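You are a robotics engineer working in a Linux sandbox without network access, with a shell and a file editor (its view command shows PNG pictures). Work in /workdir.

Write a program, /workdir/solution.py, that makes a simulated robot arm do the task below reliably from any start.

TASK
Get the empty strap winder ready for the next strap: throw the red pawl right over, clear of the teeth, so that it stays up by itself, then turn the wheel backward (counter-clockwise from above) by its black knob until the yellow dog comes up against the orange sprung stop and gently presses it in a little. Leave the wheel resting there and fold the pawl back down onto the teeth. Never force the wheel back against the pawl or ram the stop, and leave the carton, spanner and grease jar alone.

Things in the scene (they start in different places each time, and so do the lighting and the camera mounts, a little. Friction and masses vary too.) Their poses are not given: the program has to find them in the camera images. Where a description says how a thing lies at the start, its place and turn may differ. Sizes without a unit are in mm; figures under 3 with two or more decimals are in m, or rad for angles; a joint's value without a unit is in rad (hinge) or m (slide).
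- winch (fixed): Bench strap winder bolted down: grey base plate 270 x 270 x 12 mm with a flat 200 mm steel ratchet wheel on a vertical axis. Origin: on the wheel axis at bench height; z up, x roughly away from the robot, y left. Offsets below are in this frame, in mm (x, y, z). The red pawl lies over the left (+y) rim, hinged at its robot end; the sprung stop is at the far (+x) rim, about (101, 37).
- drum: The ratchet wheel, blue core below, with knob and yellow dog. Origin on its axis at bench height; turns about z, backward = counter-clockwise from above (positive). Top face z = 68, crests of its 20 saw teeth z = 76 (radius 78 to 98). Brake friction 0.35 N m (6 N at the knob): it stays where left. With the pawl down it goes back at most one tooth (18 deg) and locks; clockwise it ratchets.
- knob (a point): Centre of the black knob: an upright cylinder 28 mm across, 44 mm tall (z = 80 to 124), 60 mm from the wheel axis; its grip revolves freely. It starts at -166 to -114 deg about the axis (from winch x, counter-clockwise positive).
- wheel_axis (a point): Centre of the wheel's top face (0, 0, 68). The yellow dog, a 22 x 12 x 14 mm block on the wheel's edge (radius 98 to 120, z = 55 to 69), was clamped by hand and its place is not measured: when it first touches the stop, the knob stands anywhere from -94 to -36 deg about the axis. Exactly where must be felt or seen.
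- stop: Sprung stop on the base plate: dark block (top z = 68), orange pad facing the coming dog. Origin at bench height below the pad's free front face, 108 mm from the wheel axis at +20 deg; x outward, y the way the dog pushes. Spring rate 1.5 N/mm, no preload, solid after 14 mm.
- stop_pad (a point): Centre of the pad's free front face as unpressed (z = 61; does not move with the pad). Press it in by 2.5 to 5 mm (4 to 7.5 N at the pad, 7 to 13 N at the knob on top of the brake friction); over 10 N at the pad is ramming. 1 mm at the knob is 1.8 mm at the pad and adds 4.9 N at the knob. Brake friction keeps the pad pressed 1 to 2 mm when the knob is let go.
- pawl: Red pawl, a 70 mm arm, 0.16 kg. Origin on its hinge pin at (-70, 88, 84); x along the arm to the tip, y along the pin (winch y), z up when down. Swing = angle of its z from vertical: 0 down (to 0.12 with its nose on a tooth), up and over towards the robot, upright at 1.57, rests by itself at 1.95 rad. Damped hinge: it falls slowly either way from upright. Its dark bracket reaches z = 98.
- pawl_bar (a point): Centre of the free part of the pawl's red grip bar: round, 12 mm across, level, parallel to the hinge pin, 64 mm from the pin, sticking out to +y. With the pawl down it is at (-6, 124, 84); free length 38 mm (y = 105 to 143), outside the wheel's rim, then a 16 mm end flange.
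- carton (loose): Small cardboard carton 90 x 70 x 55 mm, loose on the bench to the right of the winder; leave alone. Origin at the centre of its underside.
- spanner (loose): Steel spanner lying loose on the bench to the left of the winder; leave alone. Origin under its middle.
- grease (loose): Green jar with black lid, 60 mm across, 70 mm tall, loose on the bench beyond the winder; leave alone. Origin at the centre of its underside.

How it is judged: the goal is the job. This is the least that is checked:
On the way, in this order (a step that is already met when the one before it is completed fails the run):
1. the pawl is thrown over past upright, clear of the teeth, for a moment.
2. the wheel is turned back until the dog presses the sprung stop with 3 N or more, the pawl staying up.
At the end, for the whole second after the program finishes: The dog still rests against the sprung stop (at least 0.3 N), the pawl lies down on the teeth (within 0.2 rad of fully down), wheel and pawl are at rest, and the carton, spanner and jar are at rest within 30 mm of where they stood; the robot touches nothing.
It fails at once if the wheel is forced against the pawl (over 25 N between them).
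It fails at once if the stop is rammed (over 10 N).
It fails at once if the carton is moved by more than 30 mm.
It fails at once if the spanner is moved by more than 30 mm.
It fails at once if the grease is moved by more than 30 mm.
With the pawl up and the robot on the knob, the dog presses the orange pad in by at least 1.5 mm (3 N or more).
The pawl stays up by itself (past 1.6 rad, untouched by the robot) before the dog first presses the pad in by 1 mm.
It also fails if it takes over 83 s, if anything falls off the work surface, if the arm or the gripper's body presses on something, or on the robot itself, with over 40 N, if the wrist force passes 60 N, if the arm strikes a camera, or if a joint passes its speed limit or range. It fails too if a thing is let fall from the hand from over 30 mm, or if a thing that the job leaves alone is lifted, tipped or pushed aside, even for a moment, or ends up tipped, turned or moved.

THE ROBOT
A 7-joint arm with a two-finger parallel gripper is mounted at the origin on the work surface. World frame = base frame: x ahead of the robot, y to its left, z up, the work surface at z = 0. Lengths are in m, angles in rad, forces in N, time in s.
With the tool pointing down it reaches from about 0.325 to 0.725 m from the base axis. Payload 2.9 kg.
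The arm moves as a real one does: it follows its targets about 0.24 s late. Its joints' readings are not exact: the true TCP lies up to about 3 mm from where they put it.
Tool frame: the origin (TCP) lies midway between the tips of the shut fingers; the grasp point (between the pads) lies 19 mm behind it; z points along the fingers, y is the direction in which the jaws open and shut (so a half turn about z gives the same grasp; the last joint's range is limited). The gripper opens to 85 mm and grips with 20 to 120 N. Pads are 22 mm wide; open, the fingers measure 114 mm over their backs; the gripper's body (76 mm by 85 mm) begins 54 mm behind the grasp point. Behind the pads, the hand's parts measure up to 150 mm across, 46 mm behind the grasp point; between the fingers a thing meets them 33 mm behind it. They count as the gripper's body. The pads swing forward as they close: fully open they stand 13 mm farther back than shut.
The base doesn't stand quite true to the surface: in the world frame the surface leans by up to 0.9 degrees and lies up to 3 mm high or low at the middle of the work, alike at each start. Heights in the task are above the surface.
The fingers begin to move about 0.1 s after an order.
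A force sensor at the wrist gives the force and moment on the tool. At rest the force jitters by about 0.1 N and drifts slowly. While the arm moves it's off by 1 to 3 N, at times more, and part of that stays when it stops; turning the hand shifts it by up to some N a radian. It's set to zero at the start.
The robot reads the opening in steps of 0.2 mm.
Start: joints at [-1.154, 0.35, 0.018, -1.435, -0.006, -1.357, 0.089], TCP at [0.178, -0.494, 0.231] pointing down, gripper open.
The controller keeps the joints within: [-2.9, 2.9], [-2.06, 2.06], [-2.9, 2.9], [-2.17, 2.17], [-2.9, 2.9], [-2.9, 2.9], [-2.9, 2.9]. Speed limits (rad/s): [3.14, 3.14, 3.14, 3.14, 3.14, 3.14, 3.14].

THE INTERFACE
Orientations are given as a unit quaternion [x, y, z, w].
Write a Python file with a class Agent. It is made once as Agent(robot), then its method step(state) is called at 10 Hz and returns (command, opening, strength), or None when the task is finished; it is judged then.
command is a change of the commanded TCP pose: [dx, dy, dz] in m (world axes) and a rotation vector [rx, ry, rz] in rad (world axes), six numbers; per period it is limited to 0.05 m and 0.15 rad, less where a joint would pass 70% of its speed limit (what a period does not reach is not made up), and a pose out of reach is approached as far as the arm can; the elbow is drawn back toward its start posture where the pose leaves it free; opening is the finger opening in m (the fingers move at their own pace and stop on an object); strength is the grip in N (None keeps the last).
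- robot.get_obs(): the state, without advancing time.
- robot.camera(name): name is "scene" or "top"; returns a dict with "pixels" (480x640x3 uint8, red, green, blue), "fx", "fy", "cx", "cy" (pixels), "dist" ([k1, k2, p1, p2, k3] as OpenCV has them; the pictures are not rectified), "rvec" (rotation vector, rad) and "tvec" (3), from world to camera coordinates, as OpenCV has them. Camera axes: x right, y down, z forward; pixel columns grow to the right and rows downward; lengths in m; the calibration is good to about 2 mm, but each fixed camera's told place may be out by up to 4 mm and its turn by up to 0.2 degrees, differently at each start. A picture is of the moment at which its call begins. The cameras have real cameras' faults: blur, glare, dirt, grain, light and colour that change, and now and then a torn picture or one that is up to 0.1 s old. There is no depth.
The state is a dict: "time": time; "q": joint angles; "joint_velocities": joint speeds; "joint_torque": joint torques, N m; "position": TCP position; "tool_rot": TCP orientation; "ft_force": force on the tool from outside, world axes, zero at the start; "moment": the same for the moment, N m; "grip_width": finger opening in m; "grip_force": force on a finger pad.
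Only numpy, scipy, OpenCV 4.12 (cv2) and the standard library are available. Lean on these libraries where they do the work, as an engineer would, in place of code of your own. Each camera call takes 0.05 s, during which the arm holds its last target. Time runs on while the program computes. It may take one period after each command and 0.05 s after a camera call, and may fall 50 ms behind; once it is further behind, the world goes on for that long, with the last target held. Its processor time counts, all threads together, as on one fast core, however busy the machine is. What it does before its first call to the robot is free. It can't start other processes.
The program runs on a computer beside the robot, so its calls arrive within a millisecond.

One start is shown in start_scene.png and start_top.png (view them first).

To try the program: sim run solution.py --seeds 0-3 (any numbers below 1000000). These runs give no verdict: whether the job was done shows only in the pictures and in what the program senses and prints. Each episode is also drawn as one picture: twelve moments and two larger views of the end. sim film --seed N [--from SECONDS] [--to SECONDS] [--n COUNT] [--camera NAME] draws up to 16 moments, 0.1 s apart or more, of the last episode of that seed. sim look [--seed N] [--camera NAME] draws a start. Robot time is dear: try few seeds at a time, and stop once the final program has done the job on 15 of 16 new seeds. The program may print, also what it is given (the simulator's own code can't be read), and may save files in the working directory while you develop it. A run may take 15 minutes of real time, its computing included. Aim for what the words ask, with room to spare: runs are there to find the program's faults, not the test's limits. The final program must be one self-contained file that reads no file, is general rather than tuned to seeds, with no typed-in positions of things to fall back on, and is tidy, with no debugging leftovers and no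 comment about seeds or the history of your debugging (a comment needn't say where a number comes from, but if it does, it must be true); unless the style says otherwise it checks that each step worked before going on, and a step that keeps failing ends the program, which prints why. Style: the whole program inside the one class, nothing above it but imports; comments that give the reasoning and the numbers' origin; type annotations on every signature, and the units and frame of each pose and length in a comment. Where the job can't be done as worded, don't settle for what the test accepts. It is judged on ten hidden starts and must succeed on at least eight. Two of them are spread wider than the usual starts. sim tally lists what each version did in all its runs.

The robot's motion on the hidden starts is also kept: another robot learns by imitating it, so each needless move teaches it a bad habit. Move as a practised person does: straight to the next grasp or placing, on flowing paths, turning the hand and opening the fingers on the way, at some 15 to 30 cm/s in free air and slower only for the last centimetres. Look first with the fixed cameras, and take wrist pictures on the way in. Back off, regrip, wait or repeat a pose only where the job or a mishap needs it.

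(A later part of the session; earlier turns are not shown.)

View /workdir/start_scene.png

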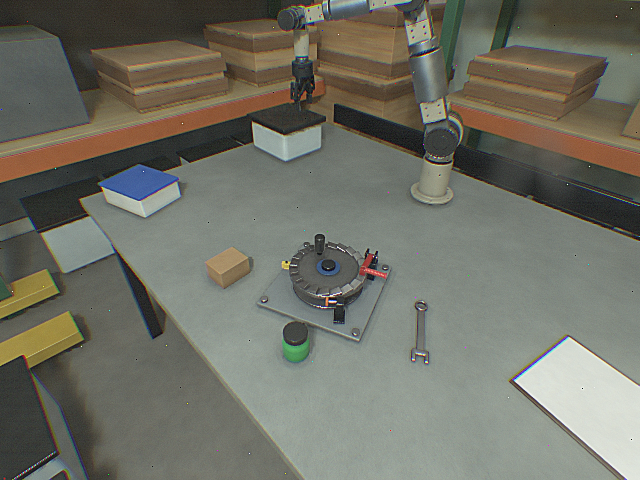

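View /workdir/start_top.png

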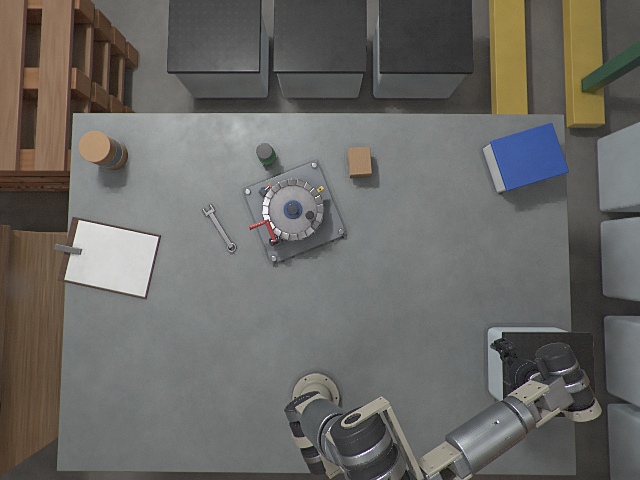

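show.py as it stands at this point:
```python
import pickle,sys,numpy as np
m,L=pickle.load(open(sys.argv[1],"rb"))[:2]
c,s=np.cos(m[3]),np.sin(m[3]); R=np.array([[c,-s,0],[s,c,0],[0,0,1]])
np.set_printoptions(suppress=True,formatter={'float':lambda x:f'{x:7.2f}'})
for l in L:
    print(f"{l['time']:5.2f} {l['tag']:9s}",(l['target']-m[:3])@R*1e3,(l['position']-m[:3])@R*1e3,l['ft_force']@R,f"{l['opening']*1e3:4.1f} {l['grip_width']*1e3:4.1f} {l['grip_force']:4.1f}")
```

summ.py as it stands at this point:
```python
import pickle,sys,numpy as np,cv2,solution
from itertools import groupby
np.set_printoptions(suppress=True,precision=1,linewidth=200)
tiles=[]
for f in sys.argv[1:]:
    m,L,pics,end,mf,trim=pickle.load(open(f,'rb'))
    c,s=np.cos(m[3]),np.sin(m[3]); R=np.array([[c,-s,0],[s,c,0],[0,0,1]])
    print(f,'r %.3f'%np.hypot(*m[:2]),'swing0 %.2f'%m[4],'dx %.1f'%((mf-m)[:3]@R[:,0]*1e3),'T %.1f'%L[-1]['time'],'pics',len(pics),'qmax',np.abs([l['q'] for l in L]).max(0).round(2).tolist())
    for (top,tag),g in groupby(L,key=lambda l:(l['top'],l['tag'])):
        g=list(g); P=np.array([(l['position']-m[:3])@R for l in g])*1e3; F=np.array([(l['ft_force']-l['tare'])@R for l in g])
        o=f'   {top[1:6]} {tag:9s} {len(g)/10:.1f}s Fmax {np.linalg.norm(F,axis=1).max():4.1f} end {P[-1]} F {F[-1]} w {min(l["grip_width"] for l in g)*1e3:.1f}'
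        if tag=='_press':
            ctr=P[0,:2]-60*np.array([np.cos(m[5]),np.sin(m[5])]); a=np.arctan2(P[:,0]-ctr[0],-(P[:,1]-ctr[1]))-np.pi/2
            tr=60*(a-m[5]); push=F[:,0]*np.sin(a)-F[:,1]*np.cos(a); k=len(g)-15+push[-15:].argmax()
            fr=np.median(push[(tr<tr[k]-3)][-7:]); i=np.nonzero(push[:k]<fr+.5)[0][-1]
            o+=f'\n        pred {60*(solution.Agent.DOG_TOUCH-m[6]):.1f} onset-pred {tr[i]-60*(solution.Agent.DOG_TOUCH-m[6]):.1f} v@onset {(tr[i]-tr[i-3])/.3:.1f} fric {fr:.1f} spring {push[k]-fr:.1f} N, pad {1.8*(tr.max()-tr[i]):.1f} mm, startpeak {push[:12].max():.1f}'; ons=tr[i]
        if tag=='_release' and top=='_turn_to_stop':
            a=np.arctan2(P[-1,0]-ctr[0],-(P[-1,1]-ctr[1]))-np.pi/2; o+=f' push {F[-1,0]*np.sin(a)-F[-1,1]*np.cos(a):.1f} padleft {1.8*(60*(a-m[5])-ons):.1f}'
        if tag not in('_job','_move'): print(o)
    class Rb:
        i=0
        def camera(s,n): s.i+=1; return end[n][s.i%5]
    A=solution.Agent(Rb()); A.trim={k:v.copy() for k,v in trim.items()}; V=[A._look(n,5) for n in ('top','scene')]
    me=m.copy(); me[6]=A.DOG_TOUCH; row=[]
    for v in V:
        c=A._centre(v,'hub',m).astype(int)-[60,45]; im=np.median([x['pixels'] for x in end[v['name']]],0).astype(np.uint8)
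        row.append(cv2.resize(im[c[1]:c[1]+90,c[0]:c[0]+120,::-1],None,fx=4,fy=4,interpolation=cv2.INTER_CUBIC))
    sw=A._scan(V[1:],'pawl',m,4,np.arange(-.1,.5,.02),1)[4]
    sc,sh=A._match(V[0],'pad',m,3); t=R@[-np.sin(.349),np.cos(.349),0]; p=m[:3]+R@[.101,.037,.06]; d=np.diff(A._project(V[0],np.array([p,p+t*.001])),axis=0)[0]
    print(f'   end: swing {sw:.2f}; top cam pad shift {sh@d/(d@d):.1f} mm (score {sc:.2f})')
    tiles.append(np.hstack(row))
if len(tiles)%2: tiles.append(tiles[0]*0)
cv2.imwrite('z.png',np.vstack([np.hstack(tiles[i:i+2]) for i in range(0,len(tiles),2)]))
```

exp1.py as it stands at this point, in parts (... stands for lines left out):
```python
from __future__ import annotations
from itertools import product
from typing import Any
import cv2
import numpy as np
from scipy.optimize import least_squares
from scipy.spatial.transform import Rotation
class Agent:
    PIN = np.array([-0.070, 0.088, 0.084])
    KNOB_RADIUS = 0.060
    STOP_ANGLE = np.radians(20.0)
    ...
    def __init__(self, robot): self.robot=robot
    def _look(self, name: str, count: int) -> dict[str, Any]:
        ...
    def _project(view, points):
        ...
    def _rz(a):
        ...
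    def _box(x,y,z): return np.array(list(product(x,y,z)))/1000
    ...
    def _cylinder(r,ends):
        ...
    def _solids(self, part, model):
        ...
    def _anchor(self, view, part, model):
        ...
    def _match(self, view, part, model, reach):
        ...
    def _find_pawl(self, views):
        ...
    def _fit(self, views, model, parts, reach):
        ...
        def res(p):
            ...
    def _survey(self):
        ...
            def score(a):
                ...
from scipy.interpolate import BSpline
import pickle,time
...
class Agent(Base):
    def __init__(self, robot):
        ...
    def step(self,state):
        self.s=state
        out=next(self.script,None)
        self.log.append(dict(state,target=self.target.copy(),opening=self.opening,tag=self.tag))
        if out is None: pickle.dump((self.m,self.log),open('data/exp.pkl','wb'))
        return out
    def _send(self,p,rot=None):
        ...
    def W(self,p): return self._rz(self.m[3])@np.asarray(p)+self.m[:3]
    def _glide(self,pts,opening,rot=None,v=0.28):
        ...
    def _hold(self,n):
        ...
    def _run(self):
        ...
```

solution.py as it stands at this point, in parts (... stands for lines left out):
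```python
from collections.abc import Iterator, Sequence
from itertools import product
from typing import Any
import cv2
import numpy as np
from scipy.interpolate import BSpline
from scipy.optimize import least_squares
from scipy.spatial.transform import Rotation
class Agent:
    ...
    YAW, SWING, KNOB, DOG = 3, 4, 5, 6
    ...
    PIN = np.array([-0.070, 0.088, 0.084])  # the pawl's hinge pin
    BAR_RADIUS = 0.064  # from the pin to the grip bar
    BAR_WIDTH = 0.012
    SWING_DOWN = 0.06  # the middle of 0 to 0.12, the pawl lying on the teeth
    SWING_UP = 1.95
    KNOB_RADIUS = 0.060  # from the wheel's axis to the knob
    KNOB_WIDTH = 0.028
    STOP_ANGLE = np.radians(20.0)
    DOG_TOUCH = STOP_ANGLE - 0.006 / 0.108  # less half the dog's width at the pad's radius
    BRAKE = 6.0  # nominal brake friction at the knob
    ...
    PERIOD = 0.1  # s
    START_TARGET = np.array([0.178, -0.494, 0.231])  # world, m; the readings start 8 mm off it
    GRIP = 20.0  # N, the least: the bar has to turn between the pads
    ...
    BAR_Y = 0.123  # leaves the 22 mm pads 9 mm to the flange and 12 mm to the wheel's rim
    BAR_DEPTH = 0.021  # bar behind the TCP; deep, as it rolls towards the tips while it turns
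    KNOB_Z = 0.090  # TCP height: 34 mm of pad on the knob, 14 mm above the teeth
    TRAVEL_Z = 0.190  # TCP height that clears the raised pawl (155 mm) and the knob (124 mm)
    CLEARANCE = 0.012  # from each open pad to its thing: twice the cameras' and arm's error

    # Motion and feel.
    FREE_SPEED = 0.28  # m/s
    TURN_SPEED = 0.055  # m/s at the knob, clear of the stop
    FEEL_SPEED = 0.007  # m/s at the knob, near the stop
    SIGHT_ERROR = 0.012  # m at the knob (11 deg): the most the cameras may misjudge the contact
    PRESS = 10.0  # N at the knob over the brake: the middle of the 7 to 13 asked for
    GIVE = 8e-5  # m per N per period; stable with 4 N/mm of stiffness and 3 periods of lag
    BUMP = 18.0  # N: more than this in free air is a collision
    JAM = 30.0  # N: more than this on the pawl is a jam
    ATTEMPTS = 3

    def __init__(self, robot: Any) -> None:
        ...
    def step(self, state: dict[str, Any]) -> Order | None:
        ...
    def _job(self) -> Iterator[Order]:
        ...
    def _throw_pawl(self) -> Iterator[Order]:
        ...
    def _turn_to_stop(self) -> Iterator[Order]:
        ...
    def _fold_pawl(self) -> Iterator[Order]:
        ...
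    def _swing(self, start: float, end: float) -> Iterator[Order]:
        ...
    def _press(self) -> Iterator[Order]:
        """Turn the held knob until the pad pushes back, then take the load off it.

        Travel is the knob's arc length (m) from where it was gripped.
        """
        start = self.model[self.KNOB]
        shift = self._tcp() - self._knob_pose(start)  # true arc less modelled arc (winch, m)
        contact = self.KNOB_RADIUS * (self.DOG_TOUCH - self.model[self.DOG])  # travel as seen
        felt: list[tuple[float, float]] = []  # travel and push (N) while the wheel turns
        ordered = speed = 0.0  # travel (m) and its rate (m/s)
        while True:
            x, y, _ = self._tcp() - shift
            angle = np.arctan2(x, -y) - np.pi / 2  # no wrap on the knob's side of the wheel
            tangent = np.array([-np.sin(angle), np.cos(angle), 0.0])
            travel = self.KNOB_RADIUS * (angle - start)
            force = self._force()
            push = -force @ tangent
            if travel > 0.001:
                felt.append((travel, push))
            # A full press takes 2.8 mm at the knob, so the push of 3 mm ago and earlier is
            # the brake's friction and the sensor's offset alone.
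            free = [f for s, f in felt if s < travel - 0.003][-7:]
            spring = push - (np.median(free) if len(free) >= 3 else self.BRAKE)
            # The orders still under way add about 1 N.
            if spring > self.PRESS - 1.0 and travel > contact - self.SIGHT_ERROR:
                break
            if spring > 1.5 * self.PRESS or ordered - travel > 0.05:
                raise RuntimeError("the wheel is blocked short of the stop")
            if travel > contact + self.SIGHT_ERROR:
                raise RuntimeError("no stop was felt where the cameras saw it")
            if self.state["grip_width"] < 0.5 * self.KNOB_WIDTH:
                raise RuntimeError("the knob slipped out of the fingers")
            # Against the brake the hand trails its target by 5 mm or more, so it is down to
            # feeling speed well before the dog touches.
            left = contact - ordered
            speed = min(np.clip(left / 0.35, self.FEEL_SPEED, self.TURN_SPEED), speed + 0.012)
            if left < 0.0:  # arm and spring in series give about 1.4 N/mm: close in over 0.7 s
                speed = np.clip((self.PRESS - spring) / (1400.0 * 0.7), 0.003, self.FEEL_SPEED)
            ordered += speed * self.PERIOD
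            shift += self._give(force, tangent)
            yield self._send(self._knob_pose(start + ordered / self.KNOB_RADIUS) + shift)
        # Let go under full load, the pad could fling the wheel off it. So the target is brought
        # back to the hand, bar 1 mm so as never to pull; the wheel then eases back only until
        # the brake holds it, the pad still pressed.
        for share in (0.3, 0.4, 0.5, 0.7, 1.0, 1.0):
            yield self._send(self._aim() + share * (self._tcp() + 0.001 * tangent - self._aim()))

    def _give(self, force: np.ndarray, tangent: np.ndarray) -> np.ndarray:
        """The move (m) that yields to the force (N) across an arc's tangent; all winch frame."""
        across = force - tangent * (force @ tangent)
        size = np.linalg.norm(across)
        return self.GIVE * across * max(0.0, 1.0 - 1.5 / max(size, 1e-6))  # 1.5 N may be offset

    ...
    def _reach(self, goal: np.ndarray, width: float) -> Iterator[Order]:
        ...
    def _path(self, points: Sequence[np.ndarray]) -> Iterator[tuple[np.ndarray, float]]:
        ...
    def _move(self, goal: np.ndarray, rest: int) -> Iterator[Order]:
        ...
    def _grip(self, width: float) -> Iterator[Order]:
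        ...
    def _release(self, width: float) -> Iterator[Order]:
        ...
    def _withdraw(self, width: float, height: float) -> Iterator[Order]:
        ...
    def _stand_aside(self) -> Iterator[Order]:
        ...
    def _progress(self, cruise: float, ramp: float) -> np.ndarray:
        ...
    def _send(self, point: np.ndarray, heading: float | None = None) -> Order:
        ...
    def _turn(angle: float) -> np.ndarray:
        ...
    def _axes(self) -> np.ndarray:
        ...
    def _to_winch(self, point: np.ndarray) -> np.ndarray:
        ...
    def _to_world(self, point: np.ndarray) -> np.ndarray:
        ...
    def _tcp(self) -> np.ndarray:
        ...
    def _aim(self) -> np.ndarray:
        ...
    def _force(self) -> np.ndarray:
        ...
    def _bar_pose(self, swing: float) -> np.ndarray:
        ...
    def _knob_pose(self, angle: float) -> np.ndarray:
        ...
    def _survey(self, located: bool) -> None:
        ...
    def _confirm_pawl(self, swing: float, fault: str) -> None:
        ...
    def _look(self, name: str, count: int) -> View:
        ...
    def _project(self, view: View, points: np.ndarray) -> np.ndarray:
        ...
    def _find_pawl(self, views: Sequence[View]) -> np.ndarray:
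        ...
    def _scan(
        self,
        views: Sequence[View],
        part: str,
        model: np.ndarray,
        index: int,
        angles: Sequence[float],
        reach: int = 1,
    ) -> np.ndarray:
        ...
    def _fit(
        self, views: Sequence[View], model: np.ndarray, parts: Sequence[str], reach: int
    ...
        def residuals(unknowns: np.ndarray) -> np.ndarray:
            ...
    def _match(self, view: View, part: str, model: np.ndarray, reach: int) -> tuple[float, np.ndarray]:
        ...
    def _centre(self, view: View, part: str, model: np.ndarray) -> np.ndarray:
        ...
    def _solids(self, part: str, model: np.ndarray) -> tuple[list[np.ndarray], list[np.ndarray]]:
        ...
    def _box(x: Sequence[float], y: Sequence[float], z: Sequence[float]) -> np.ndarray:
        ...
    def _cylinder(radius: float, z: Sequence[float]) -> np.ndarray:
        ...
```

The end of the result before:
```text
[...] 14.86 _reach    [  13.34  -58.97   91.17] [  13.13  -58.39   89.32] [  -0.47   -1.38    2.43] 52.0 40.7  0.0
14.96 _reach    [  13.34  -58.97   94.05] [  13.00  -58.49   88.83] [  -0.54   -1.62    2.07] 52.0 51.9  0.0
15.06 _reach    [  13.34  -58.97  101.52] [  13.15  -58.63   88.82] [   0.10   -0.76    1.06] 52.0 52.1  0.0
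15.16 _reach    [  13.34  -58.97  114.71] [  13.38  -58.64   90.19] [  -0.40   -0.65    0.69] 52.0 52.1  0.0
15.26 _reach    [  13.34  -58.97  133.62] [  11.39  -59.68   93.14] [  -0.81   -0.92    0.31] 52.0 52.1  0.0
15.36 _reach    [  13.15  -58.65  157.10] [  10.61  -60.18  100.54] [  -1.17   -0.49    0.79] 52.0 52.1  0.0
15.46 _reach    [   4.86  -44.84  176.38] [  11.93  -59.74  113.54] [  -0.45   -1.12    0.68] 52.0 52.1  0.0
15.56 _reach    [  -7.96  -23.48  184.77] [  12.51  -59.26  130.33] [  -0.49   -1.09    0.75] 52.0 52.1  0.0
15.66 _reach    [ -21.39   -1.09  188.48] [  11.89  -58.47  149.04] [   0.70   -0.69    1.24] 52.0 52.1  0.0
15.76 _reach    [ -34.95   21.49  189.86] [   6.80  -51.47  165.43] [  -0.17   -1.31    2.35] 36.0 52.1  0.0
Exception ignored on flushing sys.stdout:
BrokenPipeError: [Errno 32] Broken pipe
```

```bash
cd /workdir; python3 - <<'E'
s=open('solution.py').read()
def rep(a,b):
    global s
    assert s.count(a)==1,a
    s=s.replace(a,b)
def between(a,b,new):
    global s
    i=s.index(a); j=s.index(b,i); s=s[:i]+new+s[j:]
rep("        ordered = speed = 0.0  # travel (m) and its rate (m/s)\n","        ordered = [0.0] * 4  # the travel ordered, period by period\n        speed = 0.0  # m/s\n")
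rep("or ordered - travel > 0.05:","or ordered[-1] - travel > 0.06:")
between("            # Against the brake the hand trails","    def _give(",'''            # The last three orders are still under way, unless they only took up the slack
            # (against the brake the hand trails its target by at least 5 mm).
            coming = np.clip(ordered[-1] - travel - 0.005, 0.0, ordered[-1] - ordered[-4])
            left = contact - self.FEEL_ZONE - travel - coming
            speed = min(np.clip(left / 0.4, self.FEEL_SPEED, self.TURN_SPEED), speed + 0.012)
            if travel > contact - self.SIGHT_ERROR and spring > 3.0:
                # Arm and spring in series give up to 1.4 N/mm: close the gap over 0.5 s or more.
                speed = np.clip((self.PRESS - spring) / (1400.0 * 0.5), 0.004, self.FEEL_SPEED)
            ordered.append(ordered[-1] + speed * self.PERIOD)
            shift += self._give(force, tangent)
            yield self._send(self._knob_pose(start + ordered[-1] / self.KNOB_RADIUS) + shift)
        # Let go under load, the pad could fling the wheel off it and the arm would spring
        # forward. So the target comes back to the hand: 1 mm ahead of it, so as never to pull,
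        # and 3 mm above it, where the joints' friction was measured to leave least force on the
        # knob. The wheel then eases back only until the brake holds it, the pad still pressed.
        unloaded = self._tcp() + 0.001 * tangent + [0.0, 0.0, 0.003]  # winch frame, m
        for share in (0.3, 0.4, 0.5, 0.7, 1.0, 1.0):
            yield self._send(self._aim() + share * (unloaded - self._aim()))

''')
rep("    FEEL_SPEED = 0.007  # m/s at the knob, near the stop\n","    FEEL_SPEED = 0.008  # m/s at the knob, near the stop\n    FEEL_ZONE = 0.005  # m at the knob (5 deg) before the contact that the cameras predict\n")
open('solution.py','w').write(s)
s=open('summ.py').read()
i=s.index("    sc,sh=A._match(V[0],'pad'"); j=s.index("    tiles.append")
s=s[:i]+'''    sc,sh=A._match(V[0],'dog',me,3); t=R@[-np.sin(.3),np.cos(.3),0]; p=m[:3]+R@[.101,.037,.06]; d=np.diff(A._project(V[0],np.array([p,p+t*.001])),axis=0)[0]
    for v in V[:1]:
        im=np.median([x['pixels'] for x in end['top']],0).astype(np.float32)
    print(f'   end: swing {sw:.2f}; dog past nominal touch {sh@d/(d@d):.1f} mm (score {sc:.2f})')
'''+s[j:]
s=s.replace("if tag not in('_job','_move'): print(o)","if tag in('_swing','_press','_release') or np.linalg.norm(F,axis=1).max()>4: print(o)")
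open('summ.py','w').write(s)
E
python3 summ.py data/r_*.pkl | grep end:; mkdir -p old; mv data/r_* old; cat solution.py dbg.tail > dbg.py; sim run dbg.py --seeds 5-8 | grep -v drawn; python3 summ.py data/r_*.pkl
```

View /workdir/z.png

```text
   end: swing 0.06; dog past nominal touch 0.2 mm (score 0.87)
   end: swing 0.14; dog past nominal touch 0.7 mm (score 0.90)
   end: swing 0.10; dog past nominal touch 0.4 mm (score 0.87)
   end: swing 0.12; dog past nominal touch 0.2 mm (score 0.88)
seed 5: ran (24.53 s, 0.33 s of it while the program computed)
  peaks (forces smoothed over 0.04 s; joint_speed as a share of its limit): {'wrist_N': 15.81, 'joint_speed': 0.3}
  printed:
    Done: the dog rests on the stop and the pawl is down.
    data/r_48_-10.pkl
seed 6: ran (23.83 s, 0.33 s of it while the program computed)
  peaks (forces smoothed over 0.04 s; joint_speed as a share of its limit): {'wrist_N': 16.96, 'joint_speed': 0.26}
  printed:
    Done: the dog rests on the stop and the pawl is down.
    data/r_51_6.pkl
seed 7: ran (23.68 s, 0.28 s of it while the program computed)
  peaks (forces smoothed over 0.04 s; joint_speed as a share of its limit): {'wrist_N': 18.12, 'joint_speed': 0.25}
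  printed:
    Done: the dog rests on the stop and the pawl is down.
    data/r_59_8.pkl
seed 8: ran (23.92 s, 0.32 s of it while the program computed)
  peaks (forces smoothed over 0.04 s; joint_speed as a share of its limit): {'wrist_N': 21.43, 'joint_speed': 0.29}
  printed:
    Done: the dog rests on the stop and the pawl is down.
    data/r_56_-15.pkl
4 run
data/r_48_-10.pkl r 0.486 swing0 0.04 dx -0.6 T 22.7 pics 4 qmax [1.15, 0.51, 0.37, 1.92, 0.16, 1.36, 2.35]
   throw _swing    2.3s Fmax  8.1 end [-84.8 121.8 126.5] F [2.5 0.5 3.9] w 11.2
   throw _release  0.2s Fmax  4.4 end [-90.2 121.8 125. ] F [2.5 0.6 2.5] w 11.2
   turn_ _press    5.8s Fmax 15.5 end [ 32.2 -50.7  91.7] F [-6.3 -2.8  6.3] w 27.3
        pred 110.4 onset-pred -1.9 v@onset 7.6 fric 6.1 spring 9.3 N, pad 4.1 mm, startpeak 9.6
   turn_ _release  0.2s Fmax  7.3 end [ 32.1 -50.7  91.7] F [-2.5 -2.5  5.6] w 27.3 push 3.4 padleft 3.9
   fold_ _swing    2.4s Fmax 13.2 end [ -8.6 122.   79.8] F [-2.2  2.9  3.3] w 11.2
   fold_ _release  0.2s Fmax  4.9 end [ -8.  122.   77.4] F [-3.   1.8  3.2] w 11.2
   end: swing 0.12; dog past nominal touch -0.0 mm (score 0.87)
data/r_51_6.pkl r 0.508 swing0 0.06 dx 1.2 T 22.0 pics 4 qmax [1.15, 0.53, 0.33, 1.96, 0.12, 1.36, 1.81]
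   throw _swing    2.3s Fmax 10.3 end [-83.1 120.6 125.6] F [3.2 0.6 4. ] w 11.2
   throw _release  0.2s Fmax  4.2 end [-88.2 120.6 123.9] F [3.2 0.9 2.6] w 11.2
   turn_ _press    5.3s Fmax 16.6 end [ 20.9 -56.3  91. ] F [-7.8  0.8  7.9] w 27.3
        pred 44.5 onset-pred -0.8 v@onset 7.6 fric 6.6 spring 9.5 N, pad 4.7 mm, startpeak 10.1
   turn_ _release  0.2s Fmax  9.4 end [ 20.7 -56.4  91. ] F [-4.1  1.8  7. ] w 27.3 push 3.2 padleft 4.2
   fold_ _swing    2.4s Fmax 11.0 end [ -6.9 119.8  81. ] F [-0.9 -0.2  3.3] w 11.2
   fold_ _release  0.2s Fmax  4.6 end [ -6.3 119.9  78.5] F [-1.6 -2.2  3.7] w 11.2
   end: swing 0.08; dog past nominal touch 0.7 mm (score 0.90)
data/r_56_-15.pkl r 0.563 swing0 0.09 dx -2.8 T 22.1 pics 4 qmax [1.15, 0.66, 0.33, 1.84, 0.18, 1.36, 2.38]
   throw _swing    2.3s Fmax  9.5 end [-87.3 121.4 126.5] F [3.3 0.5 3.8] w 11.2
   throw _release  0.2s Fmax  3.9 end [-92.  121.4 124.9] F [3.3 0.7 1.9] w 11.2
   turn_ _press    4.8s Fmax 19.6 end [ 29.5 -51.1  91.4] F [-7.  -3.4  9. ] w 27.3
        pred 66.0 onset-pred -0.5 v@onset 7.9 fric 6.0 spring 9.2 N, pad 4.0 mm, startpeak 9.6
   turn_ _release  0.2s Fmax  9.9 end [ 29.5 -51.1  91.4] F [-3.  -2.6  8. ] w 27.3 push 4.0 padleft 3.8
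   fold_ _swing    2.4s Fmax 13.1 end [-11.2 122.1  80.2] F [-2.8  4.2  2.1] w 11.2
   fold_ _release  0.2s Fmax  5.4 end [-10.5 122.1  77.8] F [-2.7  3.9  2.6] w 11.2
   end: swing 0.16; dog past nominal touch 0.2 mm (score 0.90)
data/r_59_8.pkl r 0.592 swing0 0.06 dx 2.6 T 21.8 pics 4 qmax [1.15, 0.65, 0.35, 1.85, 0.19, 1.36, 1.98]
   throw _grip     0.5s Fmax  5.4 end [ -5.7 122.4  67. ] F [5.4 0.1 0.1] w 16.0
   throw _swing    2.3s Fmax  8.7 end [-80.4 122.5 126.5] F [ 3.3 -0.1  2.9] w 11.2
   throw _release  0.2s Fmax  3.9 end [-85.9 122.5 124.7] F [ 3.  -0.3  2. ] w 11.2
   turn_ _press    4.9s Fmax 18.4 end [  8.7 -60.9  91.4] F [-6.2 -1.1  9. ] w 27.3
        pred 66.2 onset-pred 1.1 v@onset 8.1 fric 6.1 spring 9.6 N, pad 4.3 mm, startpeak 10.0
   turn_ _release  0.2s Fmax  9.0 end [  8.3 -60.9  91.5] F [-2.4 -1.8  8.1] w 27.3 push 2.5 padleft 3.4
   fold_ _swing    2.3s Fmax 11.7 end [ -7.  122.   83.2] F [-0.7  0.7  3.8] w 11.2
   fold_ _release  0.2s Fmax  3.9 end [ -5.7 122.   78.8] F [-0.9  0.1  3.7] w 11.2
   end: swing 0.10; dog past nominal touch 1.3 mm (score 0.88)
```

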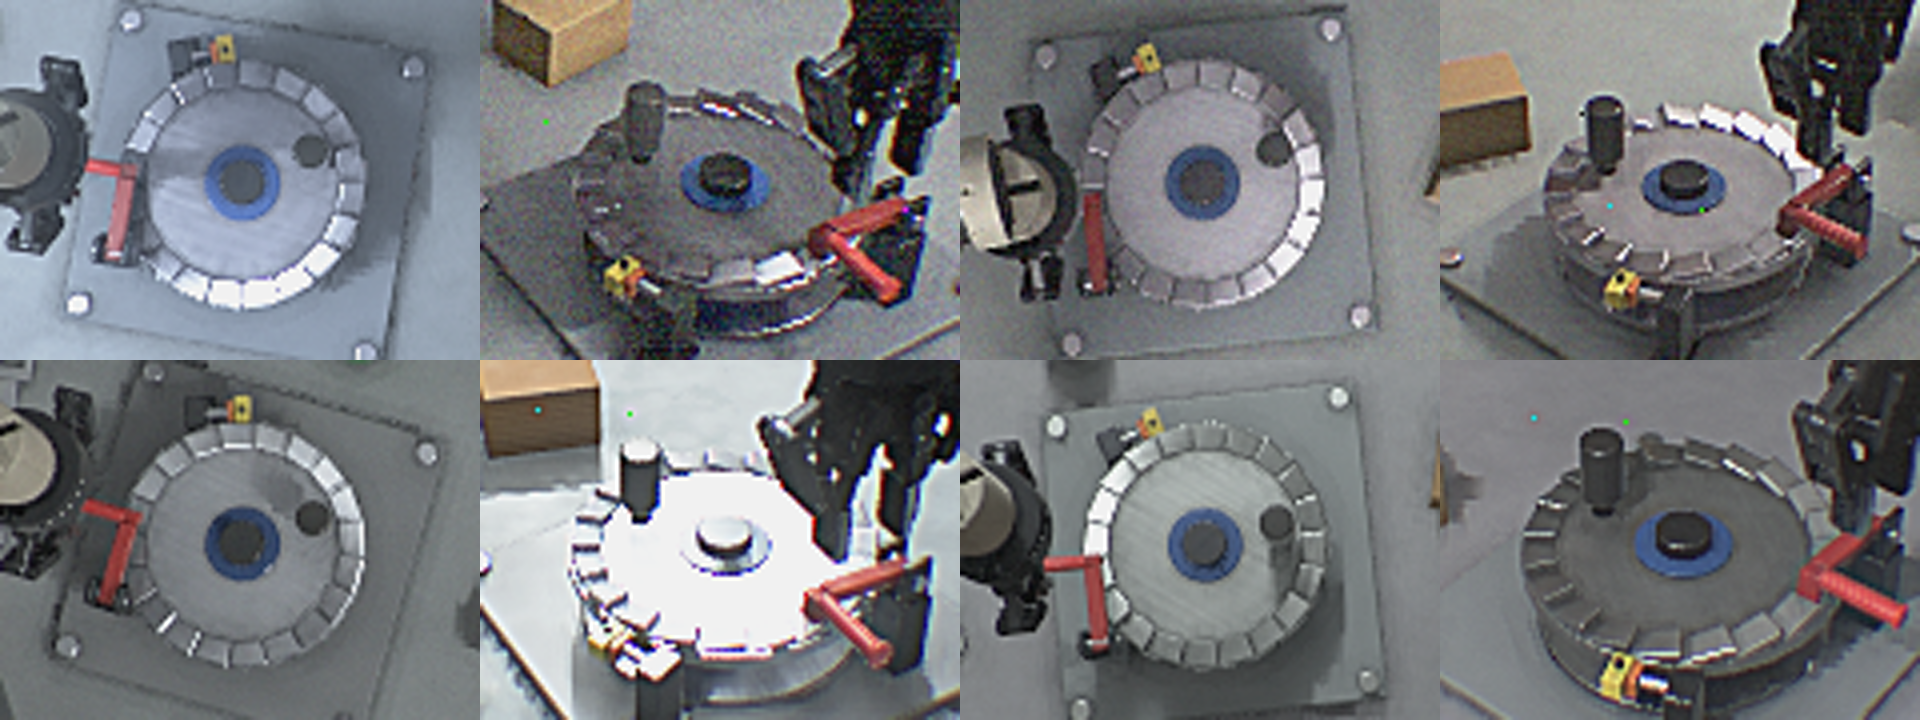

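```bash
cd /workdir; mv data/r_* old; python3 - <<'E'
s=open('dbg.tail').read()
s=s.replace("self.pics=[]\n","self.pics=[]; self.extra={}\n")
s=s.replace("        if out is None:\n","""        key='peak' if names[-1]=='_press' and 'unloaded' in self.script.gi_yieldfrom.gi_yieldfrom.gi_frame.f_locals else 'after' if names[1:]==['_fold_pawl','_grip'] else None
        if key and key not in self.extra: self.extra[key]=[self.robot.camera('scene') for _ in range(5)]
        if out is None:
""")
s=s.replace("            nm=","            end.update(self.extra)\n            nm=")
open('dbg2.tail','w').write(s)
E
cat solution.py dbg2.tail > dbg.py; sim run dbg.py --seeds 9-11 | grep -v drawn; python3 summ.py data/r_*.pkl
cat > resid.py <<'E'
import pickle,sys,numpy as np,cv2,solution
for f in sys.argv[1:]:
    m,L,pics,end,mf,trim=pickle.load(open(f,'rb'))
    A=solution.Agent(None); A.trim=trim; v=[p for p in pics if p['name']=='scene'][0]; R=A._turn(m[3])
    P=lambda a: A._project(v,m[:3]+R@[.110*np.cos(a),.110*np.sin(a),.063])[0]
    c=P(.33); d=(P(.34)-c)/1.08; x,y=c.round().astype(int)
    def patch(k):
        im=np.mean([s['pixels'] for s in end[k]],0).astype(np.float32); im/=np.median(im[160:400:4,200:480:4].reshape(-1,3),axis=0)
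        return cv2.GaussianBlur(np.maximum(im[...,0]-im[...,2]-.1,0),(0,0),.8)
    ref=patch('peak'); o=[]
    for k in ('after','scene'):
        im=patch(k); ss=np.arange(-6,3,.05)
        sc=[np.corrcoef(cv2.getRectSubPix(ref,(17,17),(x-s*d[0]/2,y-s*d[1]/2)).ravel(),cv2.getRectSubPix(im,(17,17),(x+s*d[0]/2,y+s*d[1]/2)).ravel())[0,1] for s in ss]
        o.append(f'{k}: {ss[np.argmax(sc)]:.2f} mm ({max(sc):.3f})')
    print(f,'pad movement since peak',o)
E
python3 resid.py data/r_*.pkl
```

```text
seed 9: ran (24.37 s, 0.28 s of it while the program computed)
  peaks (forces smoothed over 0.04 s; joint_speed as a share of its limit): {'wrist_N': 16.61, 'joint_speed': 0.24}
  printed:
    Done: the dog rests on the stop and the pawl is down.
    data/r_63_24.pkl
seed 10: ran (25.79 s, 0.29 s of it while the program computed)
  peaks (forces smoothed over 0.04 s; joint_speed as a share of its limit): {'wrist_N': 19.69, 'joint_speed': 0.27}
  printed:
    Done: the dog rests on the stop and the pawl is down.
    data/r_56_-3.pkl
seed 11: ran (23.87 s, 0.27 s of it while the program computed)
  peaks (forces smoothed over 0.04 s; joint_speed as a share of its limit): {'wrist_N': 16.78, 'joint_speed': 0.31}
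  printed:
    Done: the dog rests on the stop and the pawl is down.
    data/r_57_-26.pkl
3 run
data/r_56_-3.pkl r 0.557 swing0 0.07 dx -0.4 T 23.9 pics 4 qmax [1.15, 0.63, 0.33, 1.84, 0.17, 1.36, 2.11]
   throw _swing    2.3s Fmax  9.2 end [-84.1 122.  127. ] F [3.5 0.1 3. ] w 11.2
   throw _release  0.2s Fmax  4.6 end [-89.3 122.  125.1] F [3.4 0.8 3.1] w 11.2
   turn_ _press    6.5s Fmax 19.4 end [ 44.2 -41.9  91.9] F [-4.6 -1.2  7.9] w 27.3
        pred 100.2 onset-pred -0.8 v@onset 7.0 fric 6.0 spring 9.8 N, pad 4.1 mm, startpeak 10.2
   turn_ _release  0.2s Fmax  8.6 end [ 44.  -42.1  91.8] F [-2.  -1.9  7.7] w 27.3 push 2.8 padleft 3.4
   fold_ _swing    2.4s Fmax 15.2 end [ -9.1 123.   80.2] F [-0.6 -0.   4. ] w 11.2
   fold_ _release  0.2s Fmax  3.6 end [ -8.4 122.9  77.8] F [-1.1  0.9  3.3] w 11.2
   end: swing 0.14; dog past nominal touch 0.5 mm (score 0.89)
data/r_57_-26.pkl r 0.574 swing0 0.06 dx 0.8 T 22.0 pics 4 qmax [1.15, 0.7, 0.26, 1.74, 0.15, 1.36, 2.4]
   throw _swing    2.4s Fmax  8.9 end [-84.8 119.9 126.2] F [ 2.7 -0.6  3.6] w 11.3
   throw _release  0.2s Fmax  4.9 end [-87.6 119.9 125.1] F [ 2.7 -1.1  3.8] w 11.3
   turn_ _press    4.7s Fmax 16.3 end [  3.1 -59.8  91. ] F [-6.4 -2.   7.5] w 27.3
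        pred 72.4 onset-pred -0.1 v@onset 8.2 fric 6.2 spring 9.9 N, pad 4.4 mm, startpeak 10.7
   turn_ _release  0.2s Fmax  7.8 end [  2.8 -59.8  91. ] F [-3.3 -1.   6.6] w 27.3 push 3.3 padleft 3.7
   fold_ _swing    2.4s Fmax 12.1 end [ -7.4 122.6  78.8] F [-1.9  4.3  2.9] w 11.2
   fold_ _release  0.2s Fmax  5.7 end [ -6.8 122.6  76.3] F [-1.9  4.4  3.1] w 11.2
   end: swing 0.04; dog past nominal touch 0.7 mm (score 0.88)
data/r_63_24.pkl r 0.630 swing0 0.06 dx -0.3 T 22.5 pics 4 qmax [1.15, 0.78, 0.3, 1.75, 0.15, 1.37, 1.42]
   throw _swing    2.4s Fmax 10.9 end [-85.4 120.2 127.2] F [3.6 2.6 3.3] w 11.2
   throw _release  0.2s Fmax  6.3 end [-88.3 120.2 126.1] F [3.4 4.  3.4] w 11.2
   turn_ _press    5.3s Fmax 16.2 end [  3.7 -60.4  91.1] F [-7.6  4.2 11.5] w 27.3
        pred 41.7 onset-pred -0.4 v@onset 6.4 fric 6.2 spring 9.7 N, pad 4.7 mm, startpeak 8.3
   turn_ _release  0.2s Fmax 12.3 end [  3.6 -60.4  91.1] F [-3.8  2.7 10.8] w 27.3 push 3.6 padleft 4.6
   fold_ _swing    2.4s Fmax 16.6 end [ -9.2 123.   81.4] F [-2.1 -1.8  3.9] w 11.2
   fold_ _release  0.2s Fmax  4.8 end [ -8.5 122.9  79. ] F [-2.6 -1.6  3.7] w 11.2
   end: swing 0.08; dog past nominal touch 0.5 mm (score 0.84)
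data/r_56_-3.pkl pad movement since peak ['after: -2.60 mm (0.985)', 'scene: -2.50 mm (0.989)']
data/r_57_-26.pkl pad movement since peak ['after: -2.75 mm (0.987)', 'scene: -2.70 mm (0.986)']
data/r_63_24.pkl pad movement since peak ['after: -2.65 mm (0.993)', 'scene: -2.65 mm (0.993)']
```

```bash
cd /workdir; mv data/r_* old; python3 - <<'E'
s=open('solution.py').read()
def between(a,b,new):
    global s
    i=s.index(a); j=s.index(b,i); s=s[:i]+new+s[j:]
between("        # Let go under load, the pad","    def _give(",'''        yield from self._unload(tangent)

    def _unload(self, tangent: np.ndarray) -> Iterator[Order]:
        """Take the hand's push along `tangent` (winch frame) off the held knob.

        Let go under load, the pad would fling the wheel back and the arm would spring forward.
        Unloaded slowly, the wheel eases back only until the brake holds it, the pad still pressed.
        """
        # First the target comes back to the hand: 1 mm ahead, so as not to pull, and 3 mm above,
        # where the joints' friction was measured to leave little force down on the knob.
        slack = self._tcp() + 0.001 * tangent + [0.0, 0.0, 0.003]  # winch frame, m
        for share in (0.3, 0.45, 0.65, 1.0):
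            yield self._send(self._aim() + share * (slack - self._aim()))
        for _ in range(15):
            if -self._force() @ tangent < 1.8:  # N; the orders still under way take off the rest
                return
            yield self._send(self._aim() - 0.0003 * tangent)

''')
s=s.replace('"""Turn the held knob until the pad pushes back, then take the load off it.','"""Turn the held knob until the pad pushes back as asked, then take the load off it.')
open('solution.py','w').write(s)
s=open('dbg2.tail').read()
s=s.replace("names[-1]=='_press' and 'unloaded' in self.script.gi_yieldfrom.gi_yieldfrom.gi_frame.f_locals","names[-1]=='_unload'")
for n in ('dbg2.tail',): open(n,'w').write(s.replace("tag=names[-1],","tag=names[-1].replace('_unload','_press'),"))
s=open('dbg.tail').read(); open('dbg.tail','w').write(s.replace("tag=names[-1],","tag=names[-1].replace('_unload','_press'),"))
s=open('summ.py').read(); open('summ.py','w').write(s.replace("k=len(g)-15+push[-15:].argmax()","k=len(g)-25+push[-25:].argmax()"))
E
cat solution.py dbg2.tail > dbg.py; sim run dbg.py --seeds 12-15 | grep -v drawn; python3 summ.py data/r_*.pkl | grep -v -e throw -e fold;python3 resid.py data/r_*.pkl;  python3 show.py $(ls data/r_* | head -1) 2>/dev/null| awk '/_press/{f=1} f{print; if(/_reach/ && ++n>3)exit}'
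```

```text
seed 12: ran (26.42 s, 0.32 s of it while the program computed)
  peaks (forces smoothed over 0.04 s; joint_speed as a share of its limit): {'wrist_N': 16.17, 'joint_speed': 0.28}
  printed:
    Done: the dog rests on the stop and the pawl is down.
    data/r_55_-6.pkl
seed 13: ran (24.14 s, 0.34 s of it while the program computed)
  peaks (forces smoothed over 0.04 s; joint_speed as a share of its limit): {'wrist_N': 17.3, 'joint_speed': 0.28}
  printed:
    Done: the dog rests on the stop and the pawl is down.
    data/r_61_-8.pkl
seed 14: ran (25.47 s, 0.28 s of it while the program computed)
  peaks (forces smoothed over 0.04 s; joint_speed as a share of its limit): {'wrist_N': 16.95, 'joint_speed': 0.3}
  printed:
    Done: the dog rests on the stop and the pawl is down.
    data/r_61_21.pkl
seed 15: ran (25.94 s, 0.34 s of it while the program computed)
  peaks (forces smoothed over 0.04 s; joint_speed as a share of its limit): {'wrist_N': 16.93, 'joint_speed': 0.32}
  printed:
    Done: the dog rests on the stop and the pawl is down.
    data/r_53_-21.pkl
4 run
data/r_53_-21.pkl r 0.553 swing0 0.08 dx -0.4 T 24.1 pics 4 qmax [1.15, 0.7, 0.36, 1.87, 0.21, 1.36, 2.62]
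   turn_ _press    6.3s Fmax 16.8 end [ 43.4 -40.3  91.7] F [-0.4 -2.   6.4] w 27.3
        pred 95.9 onset-pred 0.8 v@onset 8.0 fric 6.7 spring 9.8 N, pad 4.7 mm, startpeak 9.8
   turn_ _release  0.2s Fmax  6.8 end [ 43.3 -40.4  91.7] F [-0.1 -2.3  6.3] w 27.3 push 1.8 padleft 3.2
   end: swing 0.14; dog past nominal touch 1.0 mm (score 0.87)
data/r_55_-6.pkl r 0.550 swing0 0.07 dx -1.6 T 24.6 pics 4 qmax [1.15, 0.61, 0.33, 1.85, 0.17, 1.36, 2.16]
   turn_ _press    7.1s Fmax 16.3 end [ 39.3 -45.1  91.9] F [-0.8 -1.8  7. ] w 27.3
        pred 102.4 onset-pred 1.4 v@onset 6.8 fric 6.2 spring 9.7 N, pad 3.9 mm, startpeak 10.2
   turn_ _release  0.2s Fmax  6.8 end [ 39.1 -45.3  91.9] F [-0.1 -1.4  6.6] w 27.3 push 1.0 padleft 2.3
   end: swing 0.14; dog past nominal touch 2.0 mm (score 0.86)
data/r_61_-8.pkl r 0.613 swing0 0.04 dx 0.5 T 22.3 pics 4 qmax [1.15, 0.7, 0.28, 1.74, 0.16, 1.36, 2.06]
   turn_ _press    5.1s Fmax 16.6 end [  1.8 -61.8  91.2] F [-2.2  0.4  9.1] w 27.3
        pred 74.4 onset-pred 0.4 v@onset 7.9 fric 6.2 spring 10.0 N, pad 4.1 mm, startpeak 10.1
   turn_ _release  0.2s Fmax  8.9 end [  1.5 -61.8  91.2] F [-1.2  0.4  8.5] w 27.3 push 1.2 padleft 2.5
   end: swing 0.08; dog past nominal touch 1.8 mm (score 0.80)
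data/r_61_21.pkl r 0.614 swing0 0.07 dx 0.8 T 23.6 pics 4 qmax [1.15, 0.77, 0.31, 1.78, 0.15, 1.36, 1.52]
   turn_ _press    6.4s Fmax 15.7 end [ 26.  -54.5  91.5] F [-3.2  2.8 10.8] w 27.3
        pred 67.9 onset-pred 0.5 v@onset 5.7 fric 5.8 spring 9.5 N, pad 3.7 mm, startpeak 9.9
   turn_ _release  0.2s Fmax 10.5 end [ 25.3 -54.8  91.5] F [-1.2  0.7  9.4] w 27.3 push 0.8 padleft 2.2
   end: swing 0.12; dog past nominal touch 1.3 mm (score 0.86)
data/r_53_-21.pkl pad movement since peak ['after: -2.15 mm (0.989)', 'scene: -2.20 mm (0.989)']
data/r_55_-6.pkl pad movement since peak ['after: -1.30 mm (0.994)', 'scene: -1.30 mm (0.993)']
data/r_61_-8.pkl pad movement since peak ['after: -1.90 mm (0.998)', 'scene: -1.90 mm (0.998)']
data/r_61_21.pkl pad movement since peak ['after: -1.40 mm (0.994)', 'scene: -1.50 mm (0.992)']
10.59 _press    [ -42.96  -41.45   90.84] [ -43.75  -40.55   90.59] [   0.63   -1.46    5.57] 24.0 27.3 24.0
10.69 _press    [ -41.28  -43.16   90.92] [ -43.73  -40.56   90.62] [   0.14   -0.92    3.35] 24.0 27.3 23.8
10.79 _press    [ -38.65  -45.61   91.13] [ -43.74  -40.55   90.59] [  -0.10   -0.90    5.15] 24.0 27.3 23.9
10.89 _press    [ -34.92  -48.62   91.60] [ -43.73  -40.57   90.55] [  -0.85   -0.27    8.32] 24.0 27.3 24.3
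10.99 _press    [ -30.36  -51.67   92.17] [ -43.74  -40.58   90.53] [  -0.69   -0.11    9.64] 24.0 27.3 24.5
11.09 _press    [ -25.58  -54.31   92.69] [ -43.73  -40.61   90.54] [  -2.10    0.33    8.95] 24.0 27.3 24.5
11.19 _press    [ -20.60  -56.53   93.27] [ -43.39  -40.97   90.55] [  -7.85    5.71    9.68] 24.0 27.3 25.0
11.29 _press    [ -15.53  -58.36   93.82] [ -40.80  -43.48   90.58] [  -8.31    2.90    9.17] 24.0 27.3 25.2
11.39 _press    [ -10.33  -59.75   94.23] [ -36.55  -47.01   90.64] [  -7.29    0.37    7.38] 24.0 27.3 25.2
11.49 _press    [  -5.04  -60.68   94.57] [ -32.03  -50.11   90.70] [  -7.71   -0.69    6.39] 24.0 27.3 25.2
11.59 _press    [   0.32  -61.11   94.86] [ -27.31  -52.76   90.77] [  -8.06   -1.22    5.67] 24.0 27.3 25.2
11.69 _press    [   5.69  -61.07   95.05] [ -22.34  -54.99   90.84] [  -7.97   -2.37    4.10] 24.0 27.3 25.3
11.79 _press    [  11.04  -60.50   95.15] [ -17.06  -56.79   90.91] [  -7.06   -2.97    2.64] 24.0 27.3 25.2
11.89 _press    [  16.33  -59.40   95.18] [ -11.53  -58.10   91.00] [  -7.39   -3.25    1.60] 24.0 27.3 25.2
11.99 _press    [  21.50  -57.79   95.17] [  -5.88  -58.90   91.08] [  -7.58   -3.34    0.74] 24.0 27.3 25.1
12.09 _press    [  26.51  -55.71   95.15] [  -0.36  -59.13   91.15] [  -6.61   -4.23    0.76] 24.0 27.3 25.1
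12.19 _press    [  30.58  -53.63   95.21] [   4.99  -58.88   91.20] [  -7.19   -4.80    2.06] 24.0 27.3 25.4
12.29 _press    [  33.36  -51.90   95.21] [  10.90  -58.06   91.29] [  -6.50   -4.07    1.15] 24.0 27.3 25.3
12.39 _press    [  35.37  -50.44   95.21] [  16.56  -56.69   91.38] [  -5.07   -3.05    1.16] 24.0 27.3 25.0
12.49 _press    [  36.84  -49.30   95.21] [  21.06  -55.17   91.45] [  -4.96   -3.03    0.47] 24.0 27.3 25.0
12.59 _press    [  38.02  -48.32   95.21] [  24.41  -53.77   91.49] [  -5.34   -3.34    1.11] 24.0 27.3 25.0
12.69 _press    [  38.94  -47.52   95.21] [  27.04  -52.51   91.53] [  -5.10   -3.42    1.10] 24.0 27.3 25.0
12.79 _press    [  39.63  -46.90   95.21] [  29.07  -51.41   91.56] [  -4.97   -3.00    0.89] 24.0 27.3 25.0
12.89 _press    [  40.22  -46.35   95.21] [  30.61  -50.52   91.58] [  -4.92   -3.56    1.03] 24.0 27.3 25.0
12.99 _press    [  40.80  -45.80   95.21] [  31.81  -49.77   91.60] [  -4.98   -3.61    1.41] 24.0 27.3 25.0
13.09 _press    [  41.37  -45.24   95.21] [  32.76  -49.16   91.61] [  -5.08   -3.59    1.69] 24.0 27.3 25.0
13.19 _press    [  41.94  -44.68   95.21] [  33.52  -48.65   91.62] [  -5.22   -3.69    1.98] 24.0 27.3 25.0
13.29 _press    [  42.49  -44.10   95.21] [  34.23  -48.16   91.64] [  -5.08   -3.62    1.62] 24.0 27.3 25.1
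13.39 _press    [  43.04  -43.52   95.21] [  34.90  -47.67   91.65] [  -5.42   -3.64    1.42] 24.0 27.3 25.1
13.49 _press    [  43.58  -42.93   95.21] [  35.55  -47.19   91.66] [  -5.15   -3.64    1.52] 24.0 27.3 25.0
13.59 _press    [  44.12  -42.34   95.21] [  36.17  -46.72   91.67] [  -5.07   -3.90    1.49] 24.0 27.3 25.0
13.69 _press    [  44.64  -41.73   95.21] [  36.79  -46.24   91.68] [  -5.11   -4.08    1.57] 24.0 27.3 25.0
13.79 _press    [  45.16  -41.12   95.21] [  37.41  -45.74   91.69] [  -4.95   -4.25    1.66] 24.0 27.3 25.0
13.89 _press    [  45.67  -40.51   95.21] [  38.01  -45.25   91.70] [  -4.81   -4.40    1.62] 24.0 27.3 25.0
13.99 _press    [  46.17  -39.88   95.21] [  38.62  -44.74   91.71] [  -4.80   -4.32    1.51] 24.0 27.3 25.0
14.09 _press    [  46.66  -39.25   95.21] [  39.20  -44.23   91.72] [  -4.81   -4.44    1.57] 24.0 27.3 25.0
14.19 _press    [  47.15  -38.62   95.21] [  39.79  -43.71   91.73] [  -4.64   -4.72    1.70] 24.0 27.3 25.0
14.29 _press    [  47.62  -37.97   95.21] [  40.36  -43.18   91.74] [  -4.30   -4.69    1.72] 24.0 27.3 24.9
14.39 _press    [  48.09  -37.32   95.21] [  40.94  -42.65   91.75] [  -4.10   -4.58    1.66] 24.0 27.3 24.9
14.49 _press    [  48.55  -36.67   95.21] [  41.50  -42.10   91.76] [  -4.18   -4.81    1.80] 24.0 27.3 24.9
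14.59 _press    [  49.00  -36.01   95.21] [  42.06  -41.56   91.77] [  -4.07   -4.99    1.66] 24.0 27.3 24.9
14.69 _press    [  49.44  -35.34   95.23] [  42.38  -41.23   91.77] [  -4.91   -5.67    2.68] 24.0 27.3 24.9
14.79 _press    [  49.86  -34.65   95.31] [  42.53  -41.09   91.75] [  -6.10   -6.46    3.41] 24.0 27.3 25.2
14.89 _press    [  50.24  -33.94   95.45] [  42.77  -40.86   91.75] [  -7.15   -6.83    4.22] 24.0 27.3 25.3
14.99 _press    [  50.59  -33.20   95.64] [  42.93  -40.70   91.74] [  -8.18   -7.24    4.74] 24.0 27.3 25.5
15.09 _press    [  50.86  -32.53   95.86] [  43.12  -40.52   91.74] [  -8.92   -7.72    5.08] 24.0 27.3 25.7
15.19 _press    [  51.03  -31.94   96.09] [  43.27  -40.37   91.74] [ -10.06   -7.97    5.02] 24.0 27.3 25.9
15.29 _press    [  51.11  -31.46   96.31] [  43.41  -40.23   91.75] [ -10.85   -8.56    4.90] 24.0 27.3 26.0
15.39 _press    [  51.16  -30.99   96.52] [  43.52  -40.13   91.75] [ -11.39   -8.73    4.83] 24.0 27.3 26.2
15.49 _press    [  51.21  -30.51   96.70] [  43.59  -40.05   91.76] [ -11.86   -9.08    4.29] 24.0 27.3 26.3
15.59 _press    [  51.25  -30.03   96.86] [  43.64  -39.99   91.77] [ -12.20   -9.27    3.79] 24.0 27.3 26.3
15.69 _press    [  51.29  -29.56   96.96] [  43.69  -39.95   91.78] [ -12.36   -9.42    3.03] 24.0 27.3 26.4
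15.79 _press    [  51.32  -29.07   97.04] [  43.73  -39.91   91.79] [ -12.63   -9.55    2.55] 24.0 27.3 26.4
15.89 _press    [  49.25  -32.08   96.37] [  43.77  -39.87   91.80] [ -12.79   -9.65    2.32] 24.0 27.3 26.5
16.24 _press    [  47.07  -35.24   95.66] [  43.87  -39.77   91.81] [ -13.24   -9.95    1.83] 24.0 27.3 26.6
16.34 _press    [  45.34  -37.75   95.10] [  43.87  -39.77   91.81] [ -13.28   -9.92    1.82] 24.0 27.3 26.6
16.44 _press    [  44.41  -39.10   94.80] [  43.83  -39.82   91.70] [ -10.75   -7.99    8.42] 24.0 27.3 27.1
16.54 _press    [  44.22  -39.33   94.80] [  43.82  -39.82   91.68] [  -7.79   -5.82    8.96] 24.0 27.3 26.3
16.64 _press    [  44.03  -39.56   94.80] [  43.81  -39.80   91.69] [  -3.60   -4.19    8.25] 24.0 27.3 25.5
16.74 _press    [  43.83  -39.79   94.80] [  43.67  -39.92   91.69] [  -1.53   -3.13    7.68] 24.0 27.3 25.1
16.84 _press    [  43.64  -40.02   94.80] [  43.40  -40.22   91.69] [  -0.79   -2.75    7.75] 24.0 27.3 25.0
16.94 _press    [  43.45  -40.25   94.80] [  43.39  -40.26   91.70] [  -0.23   -2.77    7.23] 24.0 27.3 24.8
17.04 _press    [  43.26  -40.48   94.80] [  43.38  -40.31   91.69] [  -0.10   -2.06    7.37] 24.0 27.3 24.6
17.14 _release  [  43.26  -40.48   94.80] [  43.31  -40.36   91.69] [   0.60   -2.64    7.26] 52.0 27.3 24.6
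17.24 _release  [  43.26  -40.48   94.80] [  43.32  -40.37   91.69] [   0.22   -2.38    7.26] 52.0 27.3 24.5
17.34 _reach    [  43.26  -40.48   95.13] [  40.23  -38.19   90.19] [  -0.47   -1.21    1.12] 52.0 40.7  0.0
17.44 _reach    [  43.26  -40.48   97.99] [  39.77  -36.78   91.36] [  -0.40   -0.47    0.65] 52.0 51.9  0.0
17.54 _reach    [  43.26  -40.48  105.41] [  40.01  -36.48   92.91] [   0.08   -0.40    0.74] 52.0 52.1  0.0
17.64 _reach    [  43.26  -40.48  118.53] [  41.32  -37.82   94.61] [  -0.27   -0.11    0.92] 52.0 52.1  0.0
```

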